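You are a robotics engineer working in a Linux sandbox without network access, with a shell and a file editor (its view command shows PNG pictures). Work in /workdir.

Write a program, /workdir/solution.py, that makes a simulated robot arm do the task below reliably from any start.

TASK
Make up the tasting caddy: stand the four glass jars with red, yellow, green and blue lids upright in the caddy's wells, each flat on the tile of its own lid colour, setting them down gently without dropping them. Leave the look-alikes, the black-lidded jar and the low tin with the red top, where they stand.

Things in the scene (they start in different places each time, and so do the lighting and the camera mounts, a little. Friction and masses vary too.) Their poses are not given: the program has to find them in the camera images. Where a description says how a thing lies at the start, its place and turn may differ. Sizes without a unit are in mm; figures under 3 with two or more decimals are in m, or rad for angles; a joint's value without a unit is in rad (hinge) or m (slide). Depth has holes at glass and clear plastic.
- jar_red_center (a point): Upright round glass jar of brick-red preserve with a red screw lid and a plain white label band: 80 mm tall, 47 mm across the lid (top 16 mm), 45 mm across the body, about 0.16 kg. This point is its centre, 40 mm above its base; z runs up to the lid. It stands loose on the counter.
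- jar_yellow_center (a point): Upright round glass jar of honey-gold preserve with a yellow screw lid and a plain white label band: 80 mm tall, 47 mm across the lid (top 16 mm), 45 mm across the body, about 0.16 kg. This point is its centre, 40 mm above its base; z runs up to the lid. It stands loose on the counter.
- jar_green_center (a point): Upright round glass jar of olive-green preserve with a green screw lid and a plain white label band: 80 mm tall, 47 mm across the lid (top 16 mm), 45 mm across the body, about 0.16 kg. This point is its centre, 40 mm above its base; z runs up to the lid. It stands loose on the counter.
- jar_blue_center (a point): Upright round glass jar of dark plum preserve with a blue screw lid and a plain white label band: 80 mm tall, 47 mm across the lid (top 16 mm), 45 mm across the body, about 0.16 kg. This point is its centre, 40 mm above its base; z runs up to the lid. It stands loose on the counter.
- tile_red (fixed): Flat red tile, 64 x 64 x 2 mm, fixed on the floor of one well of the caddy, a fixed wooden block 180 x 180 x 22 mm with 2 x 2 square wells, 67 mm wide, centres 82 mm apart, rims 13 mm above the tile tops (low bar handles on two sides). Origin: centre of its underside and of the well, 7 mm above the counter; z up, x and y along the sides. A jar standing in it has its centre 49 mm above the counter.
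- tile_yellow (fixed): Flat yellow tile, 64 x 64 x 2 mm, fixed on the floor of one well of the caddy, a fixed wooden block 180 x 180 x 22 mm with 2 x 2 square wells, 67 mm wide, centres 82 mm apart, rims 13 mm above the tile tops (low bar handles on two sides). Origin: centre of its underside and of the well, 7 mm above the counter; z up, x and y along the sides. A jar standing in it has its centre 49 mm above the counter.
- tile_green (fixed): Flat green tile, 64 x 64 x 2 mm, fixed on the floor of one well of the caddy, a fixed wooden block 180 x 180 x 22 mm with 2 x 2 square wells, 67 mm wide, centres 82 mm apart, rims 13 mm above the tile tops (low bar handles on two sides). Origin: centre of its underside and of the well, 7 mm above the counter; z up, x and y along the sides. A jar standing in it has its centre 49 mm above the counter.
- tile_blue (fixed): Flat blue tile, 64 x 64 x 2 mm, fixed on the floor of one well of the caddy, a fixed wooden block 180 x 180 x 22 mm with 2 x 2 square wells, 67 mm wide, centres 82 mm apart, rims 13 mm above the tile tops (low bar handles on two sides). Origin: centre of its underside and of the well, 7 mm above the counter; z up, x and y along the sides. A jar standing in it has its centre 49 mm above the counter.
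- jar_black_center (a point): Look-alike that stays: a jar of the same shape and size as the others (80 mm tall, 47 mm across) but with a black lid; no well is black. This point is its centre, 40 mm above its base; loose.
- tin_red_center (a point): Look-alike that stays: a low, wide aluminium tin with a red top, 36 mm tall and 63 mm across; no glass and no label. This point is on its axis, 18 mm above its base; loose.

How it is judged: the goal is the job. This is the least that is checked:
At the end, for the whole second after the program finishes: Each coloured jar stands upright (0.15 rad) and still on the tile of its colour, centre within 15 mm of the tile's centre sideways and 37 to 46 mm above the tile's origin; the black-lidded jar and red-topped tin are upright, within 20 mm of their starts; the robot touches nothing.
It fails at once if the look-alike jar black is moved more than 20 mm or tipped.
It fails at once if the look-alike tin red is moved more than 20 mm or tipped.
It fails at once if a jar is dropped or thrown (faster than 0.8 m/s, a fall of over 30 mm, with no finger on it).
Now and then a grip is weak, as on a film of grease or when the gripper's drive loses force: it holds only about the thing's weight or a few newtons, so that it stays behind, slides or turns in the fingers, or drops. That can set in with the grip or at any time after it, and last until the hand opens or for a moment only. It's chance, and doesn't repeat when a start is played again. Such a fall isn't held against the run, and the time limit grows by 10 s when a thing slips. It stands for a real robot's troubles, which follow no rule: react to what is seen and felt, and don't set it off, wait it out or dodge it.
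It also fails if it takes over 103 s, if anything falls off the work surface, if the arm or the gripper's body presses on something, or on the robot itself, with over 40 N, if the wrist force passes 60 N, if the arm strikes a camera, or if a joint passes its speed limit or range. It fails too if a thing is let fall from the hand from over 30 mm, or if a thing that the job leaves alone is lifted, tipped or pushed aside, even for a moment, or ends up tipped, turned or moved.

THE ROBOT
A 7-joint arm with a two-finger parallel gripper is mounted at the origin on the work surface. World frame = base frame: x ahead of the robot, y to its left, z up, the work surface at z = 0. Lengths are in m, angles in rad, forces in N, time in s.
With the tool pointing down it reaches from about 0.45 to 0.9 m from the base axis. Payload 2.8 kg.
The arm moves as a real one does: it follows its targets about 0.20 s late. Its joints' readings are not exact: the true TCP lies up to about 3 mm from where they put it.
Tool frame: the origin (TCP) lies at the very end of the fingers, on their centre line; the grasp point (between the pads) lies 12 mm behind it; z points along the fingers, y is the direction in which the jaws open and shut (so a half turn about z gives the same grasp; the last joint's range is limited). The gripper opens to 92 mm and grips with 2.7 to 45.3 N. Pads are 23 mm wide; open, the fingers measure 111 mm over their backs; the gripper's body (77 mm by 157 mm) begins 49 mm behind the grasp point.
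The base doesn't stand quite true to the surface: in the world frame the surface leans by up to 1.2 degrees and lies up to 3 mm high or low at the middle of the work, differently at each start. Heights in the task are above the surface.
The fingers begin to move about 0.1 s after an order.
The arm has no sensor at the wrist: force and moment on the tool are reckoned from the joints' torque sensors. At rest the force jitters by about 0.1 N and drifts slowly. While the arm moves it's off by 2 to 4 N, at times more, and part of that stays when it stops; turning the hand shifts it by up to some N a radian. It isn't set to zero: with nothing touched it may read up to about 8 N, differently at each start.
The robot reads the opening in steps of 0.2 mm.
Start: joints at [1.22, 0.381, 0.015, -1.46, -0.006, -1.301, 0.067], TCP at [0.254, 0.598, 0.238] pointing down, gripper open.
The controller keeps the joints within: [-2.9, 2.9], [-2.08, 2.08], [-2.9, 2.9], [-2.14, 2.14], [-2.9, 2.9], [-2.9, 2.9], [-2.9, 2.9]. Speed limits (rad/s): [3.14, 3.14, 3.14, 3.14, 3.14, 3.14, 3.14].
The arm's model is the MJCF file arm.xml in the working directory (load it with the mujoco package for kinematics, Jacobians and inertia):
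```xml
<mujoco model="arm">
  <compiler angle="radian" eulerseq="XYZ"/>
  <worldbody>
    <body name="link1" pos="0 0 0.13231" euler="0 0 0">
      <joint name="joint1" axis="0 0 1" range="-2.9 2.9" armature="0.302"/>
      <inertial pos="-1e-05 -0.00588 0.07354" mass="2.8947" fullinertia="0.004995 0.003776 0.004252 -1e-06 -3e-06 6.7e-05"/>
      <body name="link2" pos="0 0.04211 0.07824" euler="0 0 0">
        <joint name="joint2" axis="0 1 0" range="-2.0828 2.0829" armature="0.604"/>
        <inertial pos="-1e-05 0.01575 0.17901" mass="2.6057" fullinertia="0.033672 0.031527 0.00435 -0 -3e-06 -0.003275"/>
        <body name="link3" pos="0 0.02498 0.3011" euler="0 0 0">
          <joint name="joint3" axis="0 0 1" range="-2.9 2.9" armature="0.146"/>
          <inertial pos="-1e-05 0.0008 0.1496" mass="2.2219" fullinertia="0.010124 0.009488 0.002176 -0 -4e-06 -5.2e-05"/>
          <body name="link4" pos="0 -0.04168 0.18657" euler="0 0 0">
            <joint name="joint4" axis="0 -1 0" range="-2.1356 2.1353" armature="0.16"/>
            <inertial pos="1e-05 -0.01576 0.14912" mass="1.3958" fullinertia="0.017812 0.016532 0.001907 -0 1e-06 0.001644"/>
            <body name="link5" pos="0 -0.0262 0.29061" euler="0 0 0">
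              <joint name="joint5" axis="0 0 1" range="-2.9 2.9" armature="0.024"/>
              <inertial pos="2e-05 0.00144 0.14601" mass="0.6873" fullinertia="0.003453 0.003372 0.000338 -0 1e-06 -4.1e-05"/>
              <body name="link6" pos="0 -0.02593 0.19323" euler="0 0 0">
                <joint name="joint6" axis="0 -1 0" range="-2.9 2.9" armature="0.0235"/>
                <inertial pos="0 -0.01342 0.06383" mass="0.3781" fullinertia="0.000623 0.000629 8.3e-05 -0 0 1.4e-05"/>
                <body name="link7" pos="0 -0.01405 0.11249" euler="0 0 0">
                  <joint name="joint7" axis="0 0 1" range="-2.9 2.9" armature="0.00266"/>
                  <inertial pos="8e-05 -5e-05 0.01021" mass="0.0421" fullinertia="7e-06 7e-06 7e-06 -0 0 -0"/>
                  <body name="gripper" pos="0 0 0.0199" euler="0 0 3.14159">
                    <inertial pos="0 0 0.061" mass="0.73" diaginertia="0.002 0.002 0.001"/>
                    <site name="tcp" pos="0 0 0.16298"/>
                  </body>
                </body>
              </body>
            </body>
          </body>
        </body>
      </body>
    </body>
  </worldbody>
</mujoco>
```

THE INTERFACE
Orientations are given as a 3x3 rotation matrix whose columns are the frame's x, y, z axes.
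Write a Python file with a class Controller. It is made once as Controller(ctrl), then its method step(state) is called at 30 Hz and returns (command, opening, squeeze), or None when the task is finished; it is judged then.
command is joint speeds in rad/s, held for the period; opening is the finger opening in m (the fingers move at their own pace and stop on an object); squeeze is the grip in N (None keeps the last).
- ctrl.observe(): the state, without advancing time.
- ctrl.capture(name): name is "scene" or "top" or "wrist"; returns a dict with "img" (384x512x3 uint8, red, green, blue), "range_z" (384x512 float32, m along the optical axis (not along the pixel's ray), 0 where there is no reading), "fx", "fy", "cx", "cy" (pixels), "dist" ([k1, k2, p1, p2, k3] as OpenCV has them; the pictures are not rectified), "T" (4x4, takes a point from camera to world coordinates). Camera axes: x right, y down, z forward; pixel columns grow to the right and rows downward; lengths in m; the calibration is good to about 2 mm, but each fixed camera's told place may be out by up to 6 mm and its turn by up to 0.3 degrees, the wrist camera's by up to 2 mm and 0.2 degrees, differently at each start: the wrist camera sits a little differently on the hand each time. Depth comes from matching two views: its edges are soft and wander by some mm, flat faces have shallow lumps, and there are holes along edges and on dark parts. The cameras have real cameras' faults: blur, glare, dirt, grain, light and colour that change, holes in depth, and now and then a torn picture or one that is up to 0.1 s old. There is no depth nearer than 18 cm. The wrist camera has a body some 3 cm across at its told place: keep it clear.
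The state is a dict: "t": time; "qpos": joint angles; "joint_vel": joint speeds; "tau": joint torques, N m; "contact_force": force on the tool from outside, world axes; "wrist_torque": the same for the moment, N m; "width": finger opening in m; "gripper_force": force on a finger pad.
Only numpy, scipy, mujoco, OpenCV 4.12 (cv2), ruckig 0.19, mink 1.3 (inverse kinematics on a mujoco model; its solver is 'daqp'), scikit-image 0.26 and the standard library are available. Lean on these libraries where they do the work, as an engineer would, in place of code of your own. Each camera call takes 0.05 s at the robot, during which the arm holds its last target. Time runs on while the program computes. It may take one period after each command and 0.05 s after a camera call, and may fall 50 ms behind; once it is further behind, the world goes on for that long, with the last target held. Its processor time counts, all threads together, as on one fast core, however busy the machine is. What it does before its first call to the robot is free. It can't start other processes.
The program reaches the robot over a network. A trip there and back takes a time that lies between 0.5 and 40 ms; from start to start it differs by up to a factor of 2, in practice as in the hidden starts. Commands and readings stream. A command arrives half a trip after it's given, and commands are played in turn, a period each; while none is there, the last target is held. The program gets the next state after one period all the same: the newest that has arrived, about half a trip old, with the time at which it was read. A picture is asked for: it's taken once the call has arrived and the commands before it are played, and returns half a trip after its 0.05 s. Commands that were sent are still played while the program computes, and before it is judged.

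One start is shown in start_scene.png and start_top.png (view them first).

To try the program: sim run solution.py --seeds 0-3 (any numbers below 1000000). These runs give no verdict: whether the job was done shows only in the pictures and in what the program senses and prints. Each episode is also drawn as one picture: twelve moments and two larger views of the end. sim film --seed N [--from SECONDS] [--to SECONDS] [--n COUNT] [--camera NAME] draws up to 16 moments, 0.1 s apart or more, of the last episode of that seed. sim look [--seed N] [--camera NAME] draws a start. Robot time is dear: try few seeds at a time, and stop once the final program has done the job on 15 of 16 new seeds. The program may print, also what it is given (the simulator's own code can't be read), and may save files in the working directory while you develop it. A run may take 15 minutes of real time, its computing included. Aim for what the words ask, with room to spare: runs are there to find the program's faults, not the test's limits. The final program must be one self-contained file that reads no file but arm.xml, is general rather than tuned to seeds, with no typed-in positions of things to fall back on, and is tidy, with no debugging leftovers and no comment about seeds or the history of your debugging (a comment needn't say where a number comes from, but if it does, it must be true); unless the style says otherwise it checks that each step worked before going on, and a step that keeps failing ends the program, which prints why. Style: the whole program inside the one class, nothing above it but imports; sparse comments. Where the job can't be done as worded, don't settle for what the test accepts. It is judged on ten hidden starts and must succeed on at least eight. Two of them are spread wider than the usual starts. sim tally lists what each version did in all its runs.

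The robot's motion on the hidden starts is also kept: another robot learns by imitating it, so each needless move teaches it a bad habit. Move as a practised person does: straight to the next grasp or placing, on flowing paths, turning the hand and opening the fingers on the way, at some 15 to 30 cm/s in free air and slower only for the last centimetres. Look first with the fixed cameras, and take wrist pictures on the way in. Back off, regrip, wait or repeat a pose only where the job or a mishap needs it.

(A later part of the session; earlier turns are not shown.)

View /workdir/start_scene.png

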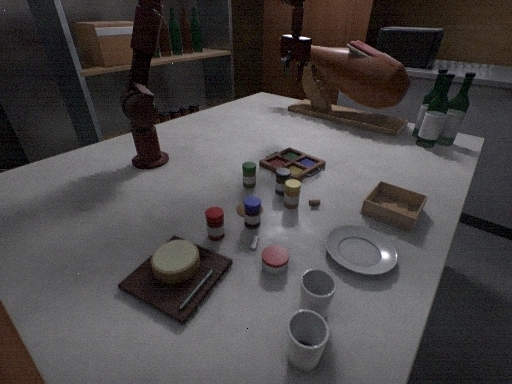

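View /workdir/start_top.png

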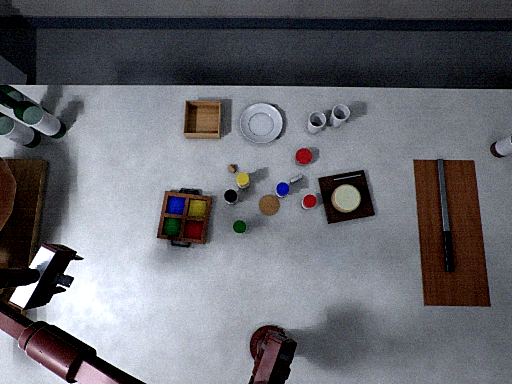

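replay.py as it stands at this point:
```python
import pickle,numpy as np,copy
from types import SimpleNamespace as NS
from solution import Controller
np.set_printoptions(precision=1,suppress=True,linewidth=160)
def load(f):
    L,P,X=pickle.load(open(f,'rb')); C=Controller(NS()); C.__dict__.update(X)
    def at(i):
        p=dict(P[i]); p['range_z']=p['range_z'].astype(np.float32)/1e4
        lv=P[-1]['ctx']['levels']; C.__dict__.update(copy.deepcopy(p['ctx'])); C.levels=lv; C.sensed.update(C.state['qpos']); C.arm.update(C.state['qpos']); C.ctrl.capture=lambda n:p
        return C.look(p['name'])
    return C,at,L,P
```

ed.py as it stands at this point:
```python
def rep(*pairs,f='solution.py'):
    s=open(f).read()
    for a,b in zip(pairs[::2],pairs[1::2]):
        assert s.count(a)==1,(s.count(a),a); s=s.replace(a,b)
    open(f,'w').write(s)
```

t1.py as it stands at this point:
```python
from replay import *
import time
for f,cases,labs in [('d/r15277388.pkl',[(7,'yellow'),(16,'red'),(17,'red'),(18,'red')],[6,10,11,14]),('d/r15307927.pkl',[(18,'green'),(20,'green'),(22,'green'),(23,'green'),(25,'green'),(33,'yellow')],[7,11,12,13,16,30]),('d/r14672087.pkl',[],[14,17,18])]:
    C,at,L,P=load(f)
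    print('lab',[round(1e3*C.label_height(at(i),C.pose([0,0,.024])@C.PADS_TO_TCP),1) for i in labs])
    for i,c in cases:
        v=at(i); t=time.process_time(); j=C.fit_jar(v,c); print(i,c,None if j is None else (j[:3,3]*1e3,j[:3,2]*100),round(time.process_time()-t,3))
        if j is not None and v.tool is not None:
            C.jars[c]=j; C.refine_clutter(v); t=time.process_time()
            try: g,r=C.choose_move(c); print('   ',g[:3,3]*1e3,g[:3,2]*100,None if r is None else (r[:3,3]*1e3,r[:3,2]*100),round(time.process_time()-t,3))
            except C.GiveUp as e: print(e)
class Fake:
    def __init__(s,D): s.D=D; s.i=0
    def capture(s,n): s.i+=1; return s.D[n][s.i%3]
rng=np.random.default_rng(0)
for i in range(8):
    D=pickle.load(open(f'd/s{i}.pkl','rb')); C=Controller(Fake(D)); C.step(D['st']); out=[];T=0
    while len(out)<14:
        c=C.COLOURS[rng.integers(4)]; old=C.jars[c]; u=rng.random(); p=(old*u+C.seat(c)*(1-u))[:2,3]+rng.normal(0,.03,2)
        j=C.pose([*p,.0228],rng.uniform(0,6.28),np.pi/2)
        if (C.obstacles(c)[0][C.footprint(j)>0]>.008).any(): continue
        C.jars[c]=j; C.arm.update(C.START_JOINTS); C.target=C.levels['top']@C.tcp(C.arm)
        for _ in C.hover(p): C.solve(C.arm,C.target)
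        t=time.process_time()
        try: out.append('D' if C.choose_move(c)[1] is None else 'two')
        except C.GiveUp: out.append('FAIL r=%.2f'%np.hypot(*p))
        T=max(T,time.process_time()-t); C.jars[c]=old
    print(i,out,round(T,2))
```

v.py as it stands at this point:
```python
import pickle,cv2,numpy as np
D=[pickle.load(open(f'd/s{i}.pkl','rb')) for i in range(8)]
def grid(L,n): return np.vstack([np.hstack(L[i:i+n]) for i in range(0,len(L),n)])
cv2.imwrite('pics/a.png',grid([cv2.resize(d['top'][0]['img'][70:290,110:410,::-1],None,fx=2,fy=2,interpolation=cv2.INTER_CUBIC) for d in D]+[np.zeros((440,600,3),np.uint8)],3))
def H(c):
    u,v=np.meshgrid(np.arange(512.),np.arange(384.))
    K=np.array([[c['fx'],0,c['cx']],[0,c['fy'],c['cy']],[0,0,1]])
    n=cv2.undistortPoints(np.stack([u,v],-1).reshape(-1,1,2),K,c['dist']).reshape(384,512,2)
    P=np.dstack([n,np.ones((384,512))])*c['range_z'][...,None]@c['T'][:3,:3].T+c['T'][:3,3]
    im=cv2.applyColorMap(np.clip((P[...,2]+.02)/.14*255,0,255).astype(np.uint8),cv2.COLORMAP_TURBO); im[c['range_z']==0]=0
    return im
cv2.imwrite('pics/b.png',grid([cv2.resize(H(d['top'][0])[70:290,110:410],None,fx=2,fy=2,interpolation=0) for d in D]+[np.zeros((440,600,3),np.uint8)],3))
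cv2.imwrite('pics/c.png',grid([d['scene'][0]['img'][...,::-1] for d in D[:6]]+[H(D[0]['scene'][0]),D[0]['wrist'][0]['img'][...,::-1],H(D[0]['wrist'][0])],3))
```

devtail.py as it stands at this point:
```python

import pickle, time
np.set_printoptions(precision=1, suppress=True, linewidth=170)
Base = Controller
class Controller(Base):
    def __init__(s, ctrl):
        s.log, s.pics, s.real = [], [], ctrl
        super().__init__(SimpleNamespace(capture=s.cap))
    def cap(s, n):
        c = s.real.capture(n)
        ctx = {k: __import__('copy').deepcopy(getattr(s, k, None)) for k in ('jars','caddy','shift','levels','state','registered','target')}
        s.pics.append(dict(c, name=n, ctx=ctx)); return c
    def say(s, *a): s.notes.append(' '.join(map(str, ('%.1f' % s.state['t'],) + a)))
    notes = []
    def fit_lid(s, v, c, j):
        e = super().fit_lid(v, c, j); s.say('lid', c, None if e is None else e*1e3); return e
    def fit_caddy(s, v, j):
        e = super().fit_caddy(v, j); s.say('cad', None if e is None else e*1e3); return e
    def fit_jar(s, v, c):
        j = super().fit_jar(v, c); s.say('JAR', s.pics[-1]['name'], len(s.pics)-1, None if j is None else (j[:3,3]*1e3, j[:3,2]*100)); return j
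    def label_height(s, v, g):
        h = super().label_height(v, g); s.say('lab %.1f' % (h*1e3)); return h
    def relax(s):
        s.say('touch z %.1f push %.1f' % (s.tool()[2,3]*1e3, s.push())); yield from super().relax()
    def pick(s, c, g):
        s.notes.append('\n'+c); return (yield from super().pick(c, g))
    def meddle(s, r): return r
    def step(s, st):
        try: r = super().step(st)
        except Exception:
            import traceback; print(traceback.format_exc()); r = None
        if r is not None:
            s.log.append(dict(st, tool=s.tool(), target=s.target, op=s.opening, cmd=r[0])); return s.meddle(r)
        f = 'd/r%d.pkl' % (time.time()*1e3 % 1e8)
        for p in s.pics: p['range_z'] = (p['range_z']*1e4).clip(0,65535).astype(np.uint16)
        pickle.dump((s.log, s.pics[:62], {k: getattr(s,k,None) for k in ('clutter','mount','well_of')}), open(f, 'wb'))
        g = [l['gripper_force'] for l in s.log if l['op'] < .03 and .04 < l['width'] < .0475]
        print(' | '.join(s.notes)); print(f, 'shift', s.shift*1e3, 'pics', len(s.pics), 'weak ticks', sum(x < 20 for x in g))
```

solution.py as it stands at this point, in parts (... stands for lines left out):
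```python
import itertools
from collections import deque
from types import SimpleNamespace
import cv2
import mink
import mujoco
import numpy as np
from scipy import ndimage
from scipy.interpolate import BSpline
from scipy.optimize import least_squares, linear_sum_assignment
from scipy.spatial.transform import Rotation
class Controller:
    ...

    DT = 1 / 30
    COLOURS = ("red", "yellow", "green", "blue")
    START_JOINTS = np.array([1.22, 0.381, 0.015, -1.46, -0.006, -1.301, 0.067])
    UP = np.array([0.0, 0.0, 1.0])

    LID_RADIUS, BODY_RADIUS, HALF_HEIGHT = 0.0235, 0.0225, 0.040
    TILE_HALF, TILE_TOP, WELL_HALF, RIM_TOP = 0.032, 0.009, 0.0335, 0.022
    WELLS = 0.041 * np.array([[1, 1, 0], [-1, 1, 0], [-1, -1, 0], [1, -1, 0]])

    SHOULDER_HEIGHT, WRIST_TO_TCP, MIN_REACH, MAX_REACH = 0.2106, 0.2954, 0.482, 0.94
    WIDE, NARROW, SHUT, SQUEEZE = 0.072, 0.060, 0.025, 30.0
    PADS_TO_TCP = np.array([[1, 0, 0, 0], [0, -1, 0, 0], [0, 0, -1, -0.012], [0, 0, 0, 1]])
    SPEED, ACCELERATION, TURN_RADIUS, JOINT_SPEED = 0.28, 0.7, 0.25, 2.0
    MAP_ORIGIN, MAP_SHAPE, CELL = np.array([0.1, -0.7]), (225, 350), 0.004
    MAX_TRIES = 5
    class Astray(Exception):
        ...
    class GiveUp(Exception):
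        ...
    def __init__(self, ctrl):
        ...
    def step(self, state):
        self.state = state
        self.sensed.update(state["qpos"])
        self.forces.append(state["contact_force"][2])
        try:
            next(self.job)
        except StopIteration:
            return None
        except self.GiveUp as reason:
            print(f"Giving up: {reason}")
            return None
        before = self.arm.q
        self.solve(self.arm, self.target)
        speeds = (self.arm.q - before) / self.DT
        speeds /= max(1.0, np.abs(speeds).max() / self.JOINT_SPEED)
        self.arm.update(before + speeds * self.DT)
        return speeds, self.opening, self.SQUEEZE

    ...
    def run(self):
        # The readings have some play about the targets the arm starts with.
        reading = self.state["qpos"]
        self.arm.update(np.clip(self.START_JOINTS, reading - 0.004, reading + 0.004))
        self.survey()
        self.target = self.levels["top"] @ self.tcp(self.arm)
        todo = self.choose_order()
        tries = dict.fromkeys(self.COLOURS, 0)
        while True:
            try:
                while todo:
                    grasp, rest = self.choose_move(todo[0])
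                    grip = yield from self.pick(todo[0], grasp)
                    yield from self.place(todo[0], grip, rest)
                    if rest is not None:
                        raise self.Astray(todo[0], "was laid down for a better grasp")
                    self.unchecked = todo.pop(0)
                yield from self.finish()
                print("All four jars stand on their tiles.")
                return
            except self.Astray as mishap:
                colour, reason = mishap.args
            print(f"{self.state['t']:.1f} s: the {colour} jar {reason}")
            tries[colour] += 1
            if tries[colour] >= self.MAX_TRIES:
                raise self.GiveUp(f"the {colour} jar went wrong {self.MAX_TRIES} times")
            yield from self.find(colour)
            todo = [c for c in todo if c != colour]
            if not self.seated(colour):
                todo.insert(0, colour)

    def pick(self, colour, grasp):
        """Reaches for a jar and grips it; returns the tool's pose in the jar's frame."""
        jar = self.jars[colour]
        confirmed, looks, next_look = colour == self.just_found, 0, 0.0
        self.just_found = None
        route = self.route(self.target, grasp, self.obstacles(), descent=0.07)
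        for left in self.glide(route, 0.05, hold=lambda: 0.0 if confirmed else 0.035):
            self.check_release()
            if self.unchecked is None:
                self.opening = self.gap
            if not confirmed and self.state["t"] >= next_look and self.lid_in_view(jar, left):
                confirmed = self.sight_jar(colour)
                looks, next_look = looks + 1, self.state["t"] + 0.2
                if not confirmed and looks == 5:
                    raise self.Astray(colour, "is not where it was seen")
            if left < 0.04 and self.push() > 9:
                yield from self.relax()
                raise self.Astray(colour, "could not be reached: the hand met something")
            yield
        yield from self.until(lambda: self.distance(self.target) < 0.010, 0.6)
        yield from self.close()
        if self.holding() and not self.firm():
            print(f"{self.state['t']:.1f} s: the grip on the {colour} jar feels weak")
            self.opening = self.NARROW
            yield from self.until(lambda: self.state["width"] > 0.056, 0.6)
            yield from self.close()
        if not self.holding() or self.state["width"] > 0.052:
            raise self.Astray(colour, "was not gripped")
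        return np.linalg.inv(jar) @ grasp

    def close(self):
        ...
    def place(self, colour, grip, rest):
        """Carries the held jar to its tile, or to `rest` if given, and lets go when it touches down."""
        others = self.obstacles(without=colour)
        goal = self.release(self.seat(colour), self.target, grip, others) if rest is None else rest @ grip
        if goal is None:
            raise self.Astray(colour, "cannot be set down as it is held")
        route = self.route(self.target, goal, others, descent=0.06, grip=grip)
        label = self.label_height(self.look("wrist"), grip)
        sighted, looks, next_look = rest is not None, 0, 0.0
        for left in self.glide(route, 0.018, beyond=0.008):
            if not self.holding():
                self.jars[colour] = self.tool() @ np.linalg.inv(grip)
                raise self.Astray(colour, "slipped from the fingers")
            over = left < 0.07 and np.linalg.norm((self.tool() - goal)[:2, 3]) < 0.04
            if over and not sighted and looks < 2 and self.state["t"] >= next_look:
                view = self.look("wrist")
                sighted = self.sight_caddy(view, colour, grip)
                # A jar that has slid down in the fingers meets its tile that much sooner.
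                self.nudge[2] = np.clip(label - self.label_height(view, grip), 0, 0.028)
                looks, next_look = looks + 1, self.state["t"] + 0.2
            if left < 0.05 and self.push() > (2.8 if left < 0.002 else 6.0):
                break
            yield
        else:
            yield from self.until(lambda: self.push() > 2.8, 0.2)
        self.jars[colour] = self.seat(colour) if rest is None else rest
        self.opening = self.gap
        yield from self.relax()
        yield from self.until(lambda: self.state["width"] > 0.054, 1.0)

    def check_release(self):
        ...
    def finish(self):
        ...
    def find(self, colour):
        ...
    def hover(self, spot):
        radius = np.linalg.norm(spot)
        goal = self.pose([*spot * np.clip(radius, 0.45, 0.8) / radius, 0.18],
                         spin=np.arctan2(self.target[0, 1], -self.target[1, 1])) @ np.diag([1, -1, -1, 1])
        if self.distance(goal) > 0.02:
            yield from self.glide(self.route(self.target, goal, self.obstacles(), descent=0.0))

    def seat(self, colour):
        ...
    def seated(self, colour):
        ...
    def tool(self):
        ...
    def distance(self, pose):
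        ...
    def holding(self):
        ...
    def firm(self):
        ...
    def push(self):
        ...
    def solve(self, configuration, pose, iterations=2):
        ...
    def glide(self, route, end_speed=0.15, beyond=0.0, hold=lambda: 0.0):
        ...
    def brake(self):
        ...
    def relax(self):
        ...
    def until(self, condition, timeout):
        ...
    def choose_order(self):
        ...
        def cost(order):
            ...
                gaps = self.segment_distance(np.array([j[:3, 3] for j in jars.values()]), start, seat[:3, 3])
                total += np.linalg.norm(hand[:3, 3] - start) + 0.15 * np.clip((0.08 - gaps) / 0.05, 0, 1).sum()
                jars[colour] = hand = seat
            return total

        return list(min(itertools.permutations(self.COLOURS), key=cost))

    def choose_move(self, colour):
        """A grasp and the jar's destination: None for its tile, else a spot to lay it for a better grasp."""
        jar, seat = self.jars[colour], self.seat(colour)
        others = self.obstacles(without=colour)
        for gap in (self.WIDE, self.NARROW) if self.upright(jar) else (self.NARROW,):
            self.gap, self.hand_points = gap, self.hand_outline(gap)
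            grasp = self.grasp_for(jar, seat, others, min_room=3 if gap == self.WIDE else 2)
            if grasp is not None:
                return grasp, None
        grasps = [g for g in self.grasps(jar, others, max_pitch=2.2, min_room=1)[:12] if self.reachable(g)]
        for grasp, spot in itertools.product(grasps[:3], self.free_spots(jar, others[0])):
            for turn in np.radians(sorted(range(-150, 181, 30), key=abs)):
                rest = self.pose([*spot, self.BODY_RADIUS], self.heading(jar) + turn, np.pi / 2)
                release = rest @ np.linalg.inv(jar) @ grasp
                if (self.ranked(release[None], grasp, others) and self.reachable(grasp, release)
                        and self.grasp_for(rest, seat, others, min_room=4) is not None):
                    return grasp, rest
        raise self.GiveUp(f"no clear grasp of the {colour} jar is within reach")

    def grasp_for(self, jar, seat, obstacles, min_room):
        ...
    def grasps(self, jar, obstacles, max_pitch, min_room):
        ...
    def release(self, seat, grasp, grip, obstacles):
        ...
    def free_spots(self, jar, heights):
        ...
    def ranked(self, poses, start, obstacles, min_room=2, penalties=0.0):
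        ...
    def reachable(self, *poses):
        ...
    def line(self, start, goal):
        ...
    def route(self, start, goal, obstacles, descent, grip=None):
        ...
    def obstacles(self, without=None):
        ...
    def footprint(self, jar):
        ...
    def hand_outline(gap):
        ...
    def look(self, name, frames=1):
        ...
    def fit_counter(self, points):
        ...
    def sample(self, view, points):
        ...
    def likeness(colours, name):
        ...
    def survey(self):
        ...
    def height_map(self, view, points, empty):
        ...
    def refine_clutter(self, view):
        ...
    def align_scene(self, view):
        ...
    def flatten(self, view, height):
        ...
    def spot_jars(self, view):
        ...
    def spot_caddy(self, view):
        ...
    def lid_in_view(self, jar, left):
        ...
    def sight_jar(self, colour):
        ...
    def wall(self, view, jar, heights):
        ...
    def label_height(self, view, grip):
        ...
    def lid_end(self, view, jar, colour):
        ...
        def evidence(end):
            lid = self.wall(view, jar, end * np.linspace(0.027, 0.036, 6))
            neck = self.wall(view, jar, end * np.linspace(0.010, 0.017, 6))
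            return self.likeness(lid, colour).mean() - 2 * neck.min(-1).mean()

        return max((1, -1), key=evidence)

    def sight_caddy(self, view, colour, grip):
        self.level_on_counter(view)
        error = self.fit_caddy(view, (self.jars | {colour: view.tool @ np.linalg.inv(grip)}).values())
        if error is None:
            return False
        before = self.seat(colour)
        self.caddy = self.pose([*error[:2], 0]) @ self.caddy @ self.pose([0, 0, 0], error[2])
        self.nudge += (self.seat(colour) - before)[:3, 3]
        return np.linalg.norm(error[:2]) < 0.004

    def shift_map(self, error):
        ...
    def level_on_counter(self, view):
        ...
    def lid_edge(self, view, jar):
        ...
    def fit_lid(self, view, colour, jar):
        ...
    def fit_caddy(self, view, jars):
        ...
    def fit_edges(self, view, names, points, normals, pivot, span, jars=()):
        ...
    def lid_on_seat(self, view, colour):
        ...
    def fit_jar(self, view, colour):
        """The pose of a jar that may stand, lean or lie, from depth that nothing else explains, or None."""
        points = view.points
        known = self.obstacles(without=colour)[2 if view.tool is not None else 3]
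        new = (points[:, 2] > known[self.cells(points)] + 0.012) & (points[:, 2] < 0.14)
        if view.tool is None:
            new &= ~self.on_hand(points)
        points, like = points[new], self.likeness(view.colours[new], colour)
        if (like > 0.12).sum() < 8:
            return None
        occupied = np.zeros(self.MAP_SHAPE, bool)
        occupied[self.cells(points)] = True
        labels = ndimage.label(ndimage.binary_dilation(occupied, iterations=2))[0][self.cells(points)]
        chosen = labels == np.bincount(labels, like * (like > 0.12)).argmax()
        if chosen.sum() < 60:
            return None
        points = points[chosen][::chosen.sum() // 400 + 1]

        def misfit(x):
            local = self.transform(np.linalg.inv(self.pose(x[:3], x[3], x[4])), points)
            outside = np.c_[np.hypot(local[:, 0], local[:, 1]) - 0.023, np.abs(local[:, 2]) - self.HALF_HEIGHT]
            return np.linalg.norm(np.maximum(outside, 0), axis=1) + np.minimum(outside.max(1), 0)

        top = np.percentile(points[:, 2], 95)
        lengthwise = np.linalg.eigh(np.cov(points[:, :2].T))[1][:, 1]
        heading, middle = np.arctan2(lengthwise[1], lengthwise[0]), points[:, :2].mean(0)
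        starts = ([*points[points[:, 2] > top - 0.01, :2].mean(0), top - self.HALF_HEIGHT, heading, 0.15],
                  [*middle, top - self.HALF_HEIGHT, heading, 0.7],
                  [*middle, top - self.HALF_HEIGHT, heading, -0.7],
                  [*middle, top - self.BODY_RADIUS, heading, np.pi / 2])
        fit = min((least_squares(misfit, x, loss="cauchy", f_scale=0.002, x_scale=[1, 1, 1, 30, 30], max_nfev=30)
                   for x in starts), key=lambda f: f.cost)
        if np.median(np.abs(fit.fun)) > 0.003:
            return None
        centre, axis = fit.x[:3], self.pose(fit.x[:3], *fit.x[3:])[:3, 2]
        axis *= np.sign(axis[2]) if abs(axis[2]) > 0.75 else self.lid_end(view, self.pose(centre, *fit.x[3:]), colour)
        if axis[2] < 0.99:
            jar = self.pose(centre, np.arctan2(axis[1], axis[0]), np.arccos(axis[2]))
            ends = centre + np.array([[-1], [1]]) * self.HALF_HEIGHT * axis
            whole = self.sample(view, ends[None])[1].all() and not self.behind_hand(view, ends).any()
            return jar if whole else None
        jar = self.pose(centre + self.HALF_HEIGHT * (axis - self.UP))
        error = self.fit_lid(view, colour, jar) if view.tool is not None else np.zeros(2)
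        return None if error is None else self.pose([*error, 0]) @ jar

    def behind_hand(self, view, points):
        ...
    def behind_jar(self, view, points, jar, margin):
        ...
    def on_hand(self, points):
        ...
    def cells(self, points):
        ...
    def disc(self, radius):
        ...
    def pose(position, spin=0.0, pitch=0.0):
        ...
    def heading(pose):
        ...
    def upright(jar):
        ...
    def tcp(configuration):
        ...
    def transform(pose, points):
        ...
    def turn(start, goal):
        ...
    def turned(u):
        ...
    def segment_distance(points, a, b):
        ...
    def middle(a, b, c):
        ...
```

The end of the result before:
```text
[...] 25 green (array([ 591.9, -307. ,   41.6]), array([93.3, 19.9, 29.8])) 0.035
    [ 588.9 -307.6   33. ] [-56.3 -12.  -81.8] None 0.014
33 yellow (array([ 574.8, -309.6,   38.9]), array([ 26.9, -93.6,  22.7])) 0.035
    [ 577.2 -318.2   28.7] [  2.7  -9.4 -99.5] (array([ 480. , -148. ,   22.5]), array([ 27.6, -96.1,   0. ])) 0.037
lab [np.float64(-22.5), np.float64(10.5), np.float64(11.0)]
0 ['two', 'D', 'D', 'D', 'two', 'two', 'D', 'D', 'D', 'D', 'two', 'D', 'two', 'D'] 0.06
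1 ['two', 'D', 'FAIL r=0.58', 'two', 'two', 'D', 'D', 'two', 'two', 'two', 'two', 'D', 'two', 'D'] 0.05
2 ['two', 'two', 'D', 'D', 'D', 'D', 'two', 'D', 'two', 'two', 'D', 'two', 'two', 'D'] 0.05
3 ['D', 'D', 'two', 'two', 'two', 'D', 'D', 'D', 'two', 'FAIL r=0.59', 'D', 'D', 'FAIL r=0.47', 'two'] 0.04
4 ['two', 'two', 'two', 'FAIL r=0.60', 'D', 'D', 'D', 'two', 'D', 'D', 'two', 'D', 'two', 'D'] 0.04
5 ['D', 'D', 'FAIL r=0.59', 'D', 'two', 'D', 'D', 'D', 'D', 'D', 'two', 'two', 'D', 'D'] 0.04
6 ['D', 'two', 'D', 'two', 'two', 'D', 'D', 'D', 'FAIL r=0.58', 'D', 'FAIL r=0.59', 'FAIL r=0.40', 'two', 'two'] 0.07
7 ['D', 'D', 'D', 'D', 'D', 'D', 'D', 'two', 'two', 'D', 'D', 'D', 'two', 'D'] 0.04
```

```bash
cd /workdir; cat > t2.py <<'E'
from replay import *
import cv2
rows=[];h=np.arange(.06,-.06,-.0001)
def row(w,txt):
    im=np.repeat(np.clip(w[None,:,::-1]*220,0,255).astype(np.uint8),40,0).copy()
    for z in range(0,1200,100): im[:6,z]=(255,0,255)
    im[:15,600]=(255,0,255); cv2.putText(im,txt,(0,30),0,.6,(255,0,255),2); rows.append(im)
for f,cases,labs in [('d/r15277388.pkl',[(17,'red'),(18,'red')],[6,10,11,14]),('d/r15307927.pkl',[(20,'green'),(25,'green'),(33,'yellow')],[7,11,12,16,30]),('d/r14672087.pkl',[],[14,17,18]),('d/r14669581.pkl',[],[7,8,11,14,18,20])]:
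    C,at,L,P=load(f)
    for i in labs:
        v=at(i); row(C.wall(v,v.tool@np.linalg.inv(C.pose([0,0,.024])@C.PADS_TO_TCP),h),'held%d'%i)
    for i,c in cases:
        v=at(i); row(C.wall(v,C.fit_jar(v,c),h),'lie%d'%i)
cv2.imwrite('pics/a.png',np.vstack(rows))
E
timeout 100 python3 t2.py
```

View /workdir/pics/a.png

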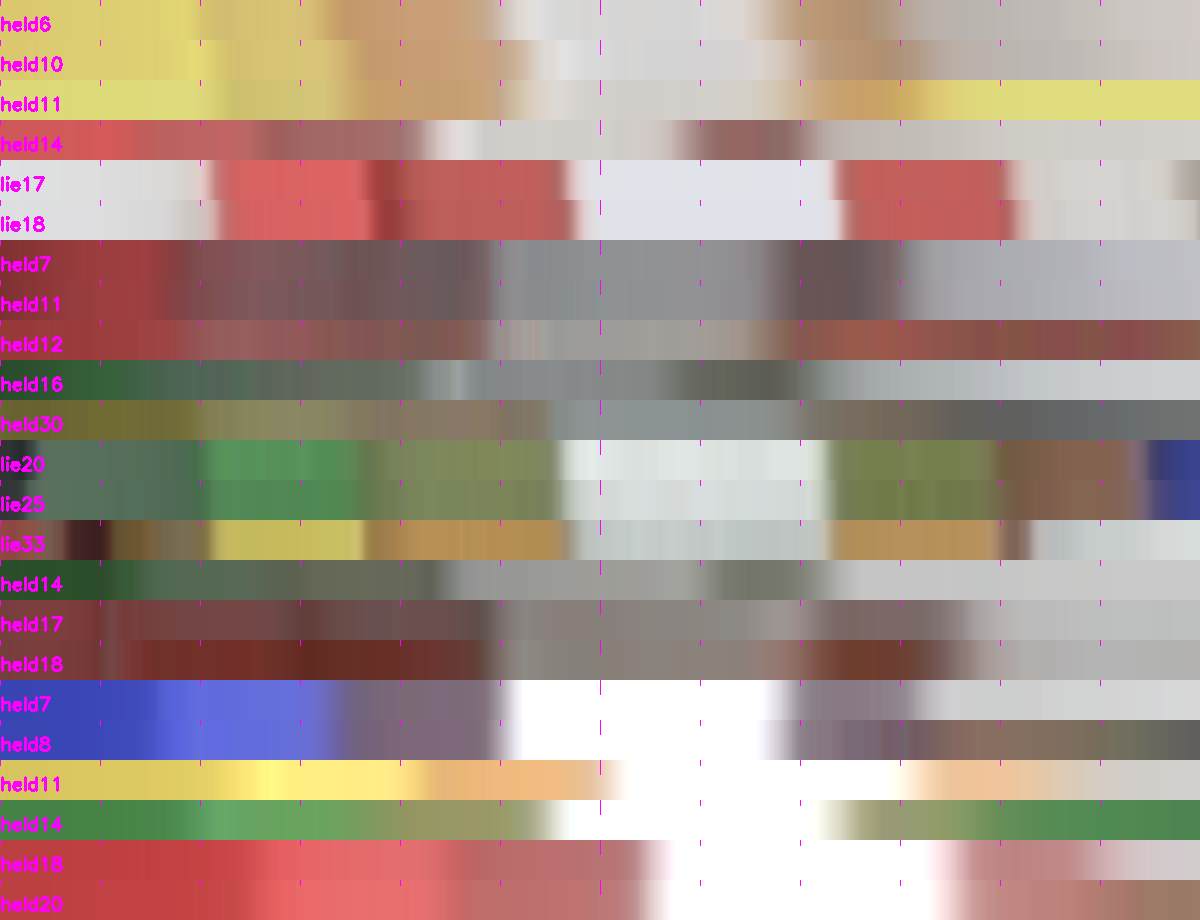

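```bash
cd /workdir; python3 - <<'E'
from ed import rep
s=open('solution.py').read()
def between(a,b): return s[s.index(a):s.index(b)]
rep(between('    def wall(','    def sight_caddy'),'''    def spot_label(self, view, jar):
        """Where the middle of the white label shows on a jar's wall, in the jar's frame, or None."""
        eye = (np.linalg.inv(jar) @ view.T)[:2, 3]
        if np.linalg.norm(eye) < 0.05:
            return None
        angles, heights = np.meshgrid(np.arctan2(eye[1], eye[0]) + np.linspace(-0.5, 0.5, 15),
                                      np.arange(-0.062, 0.04, 0.001))
        wall = np.dstack([self.BODY_RADIUS * np.cos(angles), self.BODY_RADIUS * np.sin(angles), heights])
        whiteness = np.median(self.sample(view, self.transform(jar, wall))[0].min(-1), axis=1)
        rise = ndimage.gaussian_filter1d(whiteness, 2.5, order=1, mode="nearest")
        width = round(self.LABEL_WIDTH / 0.001)
        band = np.minimum(rise[:-width], -rise[width:])
        return wall[band.argmax() + width // 2, 7] if band.max() > 0.005 else None

    def sight_grip(self, jar, grasp):
        """The grip on a jar that still stands: its label tells how far off centre it is held."""
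        grip = np.linalg.inv(jar) @ grasp
        if not self.upright(jar):
            return grip
        view = self.look("wrist")
        label = self.spot_label(view, view.tool @ np.linalg.inv(grip))
        if label is None:
            return grip
        sight = label - (grip @ np.linalg.inv(self.mount))[:3, 3]
        offset = sight[:2] * (self.LABEL_HEIGHT - label[2]) / sight[2]
        return self.pose([*-offset, 0]) @ grip if np.linalg.norm(offset) < 0.007 else grip

    def sight_slide(self, view, grip):
        """How far the held jar has slid down in the fingers."""
        label = self.spot_label(view, view.tool @ np.linalg.inv(grip))
        return 0.0 if label is None else np.clip(self.LABEL_HEIGHT - label[2], 0, 0.028)

''',
'''        label = self.label_height(self.look("wrist"), grip)
''','',
'np.clip(label - self.label_height(view, grip), 0, 0.028)','self.sight_slide(view, grip)',
'''                # A jar that has slid down in the fingers meets its tile that much sooner.
''','',
'''        return np.linalg.inv(jar) @ grasp

    def close''','''        return self.sight_grip(jar, grasp)

    def close''',
between('        axis *= np.sign','        if axis[2] < 0.99'),'''        label = self.spot_label(view, self.pose(centre, *fit.x[3:]))
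        if abs(axis[2]) > 0.6:
            axis *= np.sign(axis[2])
        elif label is not None:
            # The label is nearer the base than the lid.
            centre = centre + label[2] * axis
            axis *= -1 if label[2] > 0 else 1
            centre -= self.LABEL_HEIGHT * axis
        elif view.tool is not None:
            return None
''','''    TILE_HALF,''','''    LABEL_HEIGHT, LABEL_WIDTH = -0.010, 0.027
    TILE_HALF,''',
'''                    grasp, rest = self.choose_move(todo[0])
                    grip = yield from self.pick(todo[0], grasp)
                    yield from self.place(todo[0], grip, rest)
                    if rest is not None:
                        raise self.Astray(todo[0], "was laid down for a better grasp")
                    self.unchecked = todo.pop(0)
''','''                    colour, grasp, rest = self.next_move(todo)
                    grip = yield from self.pick(colour, grasp)
                    yield from self.place(colour, grip, rest)
                    if rest is not None:
                        raise self.Astray(colour, "was laid down for a better grasp")
                    todo.remove(colour)
                    self.unchecked = colour
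''','''        raise self.GiveUp(f"no clear grasp of the {colour} jar is within reach")
''','''        return None
''','''    def choose_move(''','''    def next_move(self, todo):
        for colour in todo:
            well = self.footprint(self.seat(colour)) > 0
            blocked = any(self.footprint(jar)[well].any() for c, jar in self.jars.items() if c != colour)
            move = None if blocked else self.choose_move(colour)
            if move is not None:
                return colour, *move
        raise self.GiveUp("no clear grasp within reach, or no free well, for: " + ", ".join(todo))

    def choose_move(''','spin=np.arctan2(self.target[0, 1], -self.target[1, 1])) @ np.diag([1, -1, -1, 1])','self.heading(self.target) + np.pi) @ self.PADS_TO_TCP','radius, 0.18]','radius, 0.19]')
rep("""    def label_height(s, v, g):
        h = super().label_height(v, g); s.say('lab %.1f' % (h*1e3)); return h""","""    def spot_label(s, v, g):
        h = super().spot_label(v, g); s.say('lab', None if h is None else round(h[2]*1e3)); return h""",f='devtail.py')
E
sed -i "/print('lab'/d" t1.py; timeout 200 python3 t1.py | head -17;  cat solution.py devtail.py drop.py > devdrop.py; timeout 1500 sim run devdrop.py --seeds 0-1
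```

```text
7 yellow (array([665.4, -87.1,  40.3]), array([  0.,   0., 100.])) 0.044
    [665.4 -87.1  52.3] [   0.    0. -100.] None 0.016
16 red (array([554.3, 180.2,  20.5]), array([-27. , -96.1,   5.4])) 0.037
17 red (array([555.5, 175.1,  22.4]), array([-23.8, -97.1,   1.8])) 0.036
    [552.1 161.3  12.3] [-12.3 -50.1 -85.7] (array([296. , 404. ,  22.5]), array([ 72.2, -69.2,   0. ])) 0.041
18 red (array([555.8, 175.2,  22.4]), array([-24.2, -97. ,   2. ])) 0.031
    [554.9 171.6  14. ] [ 16.7  67.2 -72.1] None 0.012
18 green (array([ 599.7, -301.1,   42.8]), array([ 96.6, -25.4,   4.5])) 0.035
20 green (array([ 591.5, -309.7,   41.8]), array([93.4, 19.3, 29.9])) 0.032
    [ 595.9 -308.8   35.6] [-56.3 -11.6 -81.8] None 0.012
22 green None 0.009
23 green (array([ 587.8, -297. ,   42.2]), array([93.7, 19.8, 28.8])) 0.039
25 green (array([ 592.9, -306.8,   41.9]), array([93.3, 19.9, 29.8])) 0.033
    [ 589.9 -307.4   33.3] [-56.3 -12.  -81.8] None 0.013
33 yellow (array([ 575. , -310.6,   39.1]), array([ 26.9, -93.6,  22.7])) 0.032
    [ 577.5 -319.2   29. ] [  2.7  -9.4 -99.5] (array([ 480. , -148. ,   22.5]), array([ 27.6, -96.1,   0. ])) 0.032
0 ['two', 'D', 'D', 'D', 'two', 'two', 'D', 'D', 'D', 'D', 'two', 'D', 'two', 'D'] 0.05
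seed 0: ran (60.73 s, 0.38 s of it while the program computed)
  peaks (forces smoothed over 0.04 s; joint_speed as a share of its limit): {'wrist_N': 11.52, 'joint_speed': 0.63}
  printed:
    5.2 s: the yellow jar slipped from the fingers
    15.1 s: the red jar slipped from the fingers
    22.4 s: the red jar was laid down for a better grasp
    35.5 s: the blue jar slipped from the fingers
    50.6 s: the green jar slipped from the fingers
    All four jars stand on their tiles.
    0.0 cad [ 0.2  0.4 14.8] | 
    yellow | 3.6 lid yellow [-2.9 -2. ] | 4.5 lab -5 | 4.5 DROP lift 0 | 5.5 lab -10 | 5.5 lid yellow [-0.  -0.1] | 5.5 JAR wrist 7 (array([665.5, -87. ,  40.2]), array([  0.,   0., 100.])) | 5.7 lab -10 | 5.7 lid yellow [ 0.1 -0.1] | 5.7 JAR wrist 8 (array([665.6, -87. ,  40.2]), array([  0.,   0., 100.])) | 
    yellow | 7.2 lab -7 | 9.8 cad [-2.9 -0.6 15.1] | 9.8 lab -10 | 10.9 touch z 61.8 push 5.5 | 
    red | 11.5 lid yellow [-0.1  2.8] | 12.6 lid red [2.7 3.7] | 13.6 lab 6 | 14.6 DROP at 0.16 | 15.4 JAR wrist 14 None | 15.4 lab -12 | 15.4 JAR scene 15 (array([533.3, 193. ,  21.2]), array([-36.5, -92.7,   8.5])) | 16.8 lab -11 | 16.8 JAR wrist 16 (array([534.1, 188.2,  22.4]), array([-28.7, -95.8,   1.7])) | 17.0 lab 9 | 17.0 JAR wrist 17 (array([533.6, 186.5,  22.3]), array([-28.8, -95.8,   2. ])) | 
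    red | 22.2 touch z 11.4 push 5.7 | 22.4 JAR wrist 18 None | 22.4 lab None | 22.4 JAR scene 19 (array([298.4, 395.3,   7.6]), array([41.1, -8.9, 90.7])) | 23.7 lab 9 | 23.7 JAR wrist 20 (array([296.4, 403. ,  22.2]), array([ 67.6, -73.7,   2.5])) | 23.9 lab 9 | 23.9 JAR wrist 21 (array([296.9, 402.9,  22.3]), array([ 67.7, -73.6,   1.8])) | 
    red | 29.4 cad [-2.8  1.6  2.2] | 29.4 lab -9 | 30.4 touch z 47.3 push 3.6 | 
    blue | 31.0 lid red [6.3 5.5] | 32.6 lid blue [-3.4  1.7] | 33.5 lab -1 | 35.0 DROP at 0.045 | 35.1 cad [ 1.3 -0.2  1.6] | 35.1 lab -11 | 35.8 JAR wrist 27 None | 35.8 lab -9 | 35.8 JAR scene 28 (array([349.6, 380.6,  22.6]), array([-44.8,  89.4,   0.9])) | 37.1 lab -9 | 37.1 JAR wrist 29 (array([247.4, 330.9,  21.5]), array([-44.9,  89.2,   5.8])) | 37.3 lab -8 | 37.3 JAR wrist 30 (array([245.1, 329.2,  22.1]), array([-45.1,  89.2,   3.8])) | 37.5 lab -8 | 37.5 JAR wrist 31 (array([247.5, 331.2,  22. ]), array([-45.8,  88.8,   4.8])) | 37.8 lab -9 | 37.8 JAR wrist 32 (array([247.4, 330.9,  22. ]), array([-45.3,  89.1,   3.7])) | 
    blue | 43.0 cad [ 4.3 -2.4 -7.7] | 43.0 lab None | 43.2 cad [-0.5  0.7 -6.6] | 43.2 lab None | 44.0 touch z 56.7 push 3.9 | 
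    green | 44.6 lid blue [0.4 0.4] | 47.0 lid green [-0.5  0.7] | 47.9 lab -2 | 50.1 DROP at 0.09 | 50.4 cad [-1.9 -1.1 11.2] | 50.4 lab 16 | 50.9 JAR wrist 39 None | 50.9 lab 11 | 50.9 JAR scene 40 (array([543.4, 185.7,  19.3]), array([-29.5, -95.5,   0.4])) | 52.1 lab 10 | 52.1 JAR wrist 41 (array([545.2, 177.3,  22.6]), array([-27.9, -96. ,   2.5])) | 52.3 lab 9 | 52.3 JAR wrist 42 (array([544.8, 176.6,  22.5]), array([-27.2, -96.2,   2.9])) | 
    green | 57.2 cad [-2.4  4.1 -4.5] | 57.2 lab -8 | 57.4 cad [-0.3  0.3  4.4] | 57.4 lab -8 | 58.3 touch z 58.9 push 6.6 | 58.9 lid green [-5.   4.5]
    d/r16836180.pkl shift [-2.9 -2.  -0.8] pics 48 weak ticks 10
seed 1: ran (66.16 s, 0.57 s of it while the program computed)
  peaks (forces smoothed over 0.04 s; joint_speed as a share of its limit): {'wrist_N': 6.2, 'joint_speed': 0.48}
  printed:
    4.3 s: the red jar slipped from the fingers
    16.3 s: the green jar slipped from the fingers
    20.8 s: the green jar slipped from the fingers
    30.5 s: the yellow jar slipped from the fingers
    37.4 s: the yellow jar was laid down for a better grasp
    50.3 s: the blue jar slipped from the fingers
    56.7 s: the blue jar was laid down for a better grasp
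    All four jars stand on their tiles.
    0.0 cad [-1.1  0.7  8.2] | 
    red | 2.5 lid red [ 4.5 -5.7] | 2.7 lid red [-0.2 -0.9] | 3.6 lab -4 | 3.6 DROP lift 0 | 4.6 JAR wrist 8 None | 4.6 lab -5 | 4.6 JAR scene 9 (array([510.6, 175. ,  36. ]), array([  0.,   0., 100.])) | 5.6 lab -13 | 5.6 lid red [0.5 1. ] | 5.6 JAR wrist 10 (array([516.5, 170.1,  40.1]), array([  0.,   0., 100.])) | 5.8 lab -12 | 5.8 lid red [0.4 0.9] | 5.8 JAR wrist 11 (array([516.5, 170. ,  40.1]), array([  0.,   0., 100.])) | 
    red | 7.3 lab -3 | 10.1 cad [-1.  -6.7  9.8] | 10.1 lab -10 | 10.3 cad [-0.2  0.2  0.5] | 10.3 lab -10 | 11.2 touch z 61.7 push 6.4 | 
    green | 11.8 lid red [-0.3  4. ] | 13.2 lid green [ 2.7 -0.5] | 14.2 lab 4 | 15.8 DROP at 0.16 | 16.6 lab 4 | 16.6 lid green None | 16.6 JAR wrist 18 None | 16.6 lab 7 | 16.6 JAR scene 19 (array([ 516.1, -210.6,   40.5]), array([  0.,   0., 100.])) | 18.0 lab 1 | 18.0 lid green [1.7 3.2] | 18.0 JAR wrist 20 (array([ 528.1, -217.6,   40.5]), array([  0.,   0., 100.])) | 18.2 lab 0 | 18.2 lid green [1.1 3.2] | 18.2 JAR wrist 21 (array([ 528.1, -217.8,   40.5]), array([  0.,   0., 100.])) | 
    green | 20.2 lab None | 21.1 JAR wrist 23 None | 21.1 lab 5 | 21.1 JAR scene 24 (array([ 519.5, -209.3,   43.2]), array([  0.,   0., 100.])) | 22.1 lab None | 22.1 lid green [0.1 3.7] | 22.1 JAR wrist 25 (array([ 522.3, -217.4,   40.5]), array([  0.,   0., 100.])) | 22.3 lab None | 22.3 lid green [0.4 3.8] | 22.3 JAR wrist 26 (array([ 522.3, -217.6,   40.5]), array([  0.,   0., 100.])) | 
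    green | 23.9 lab None | 25.2 cad [ -0.4   0.3 -10.5] | 25.2 lab 17 | 26.2 touch z 62.3 push 3.2 | 
    yellow | 26.8 lid green None | 26.8 lid green [-3.1  4.4] | 27.9 lid yellow [-1.5 -5.4] | 28.1 lid yellow [0.3 2.5] | 29.1 lab -8 | 30.1 DROP at 0.045 | 30.2 cad [ 2.9 -3.   9.8] | 30.2 lab -15 | 30.4 cad [-1.1  2.8 -0.2] | 30.4 lab None | 30.8 lab -12 | 30.8 JAR wrist 36 (array([ 557.4, -315.4,   29.3]), array([75. , 45.5, 48.1])) | 31.1 lab 8 | 31.1 JAR wrist 37 (array([ 571.3, -304.2,   36.1]), array([-35.1,  86.8, -35.2])) | 31.3 lab 10 | 31.3 JAR wrist 38 None | 31.3 lab 8 | 31.3 JAR scene 39 (array([ 573.2, -311.1,   40.5]), array([ 28.5, -90.7,  31.1])) | 32.4 lab -9 | 32.4 JAR wrist 40 (array([ 575.9, -320.8,   40.9]), array([ 31.1, -90.3,  29.6])) | 32.6 lab 8 | 32.6 JAR wrist 41 (array([ 576.2, -322. ,   41.3]), array([ 30.5, -90.5,  29.7])) | 
    yellow | 37.2 touch z 12.2 push 3.4 | 37.4 JAR wrist 42 None | 37.4 JAR scene 43 None | 37.4 lab None | 37.4 JAR top 44 (array([ 456.5, -137.3,    1.4]), array([64.8, 26.3, 71.4])) | 38.9 lab 10 | 38.9 JAR wrist 45 (array([ 479. , -154.1,   22.2]), array([ 32.5, -94.5,   2.2])) | 39.1 lab 9 | 39.1 JAR wrist 46 (array([ 478.8, -154.9,   22.2]), array([ 32.9, -94.4,   2.5])) | 
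    yellow | 43.5 cad [-0.9  1.1  1.4] | 43.5 lab -10 | 44.6 touch z 46.7 push 3.9 | 
    blue | 45.3 lid yellow None | 45.3 lid yellow [-2.8 -4.8] | 47.0 lid blue [ 1.5 -0.7] | 48.0 lab 0 | 49.8 DROP at 0.09 | 50.0 cad [ 0.7 -1.6 -4.2] | 50.0 lab None | 50.6 JAR wrist 53 None | 50.6 lab 8 | 50.6 JAR scene 54 (array([ 491.4, -329.8,   39.8]), array([ 27.5, -92.2,  27.4])) | 51.7 lab -11 | 51.7 JAR wrist 55 (array([ 493.8, -339.8,   40.8]), array([ 27.7, -92.4,  26.5])) | 51.9 lab -11 | 51.9 JAR wrist 56 (array([ 493.9, -340.1,   40.8]), array([ 27.5, -92.3,  26.8])) | 
    blue | 56.5 touch z 12.6 push 3.9 | 56.7 JAR wrist 57 None | 56.7 JAR scene 58 None | 56.7 JAR top 59 None | 58.1 lab 9 | 58.1 JAR wrist 60 (array([ 486.5, -152.3,   22.6]), array([ 26.8, -96.3,   3.3])) | 58.3 lab -10 | 58.3 JAR wrist 61 (array([ 486.1, -151.1,   22.6]), array([ 27.9, -96. ,   2.8])) | 
    blue | 62.6 cad [-1.3  2.4  2.5] | 62.6 lab -9 | 63.8 touch z 53.4 push 3.4 | 64.4 lid blue [-3.5 -6.1]
    d/r16850788.pkl shift [ 4.3 -6.6 -2.8] pics 66 weak ticks 22
seed 0 drawn, picture: /workdir/pics/film_15_0.png
seed 1 drawn, picture: /workdir/pics/film_15_1.png
2 run
Traceback (most recent call last):
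  File "/workdir/t1.py", line 24, in <module>
    try: out.append('D' if C.choose_move(c)[1] is None else 'two')
                           ~~~~~~~~~~~~~~~~^^^
TypeError: 'NoneType' object is not subscriptable
```

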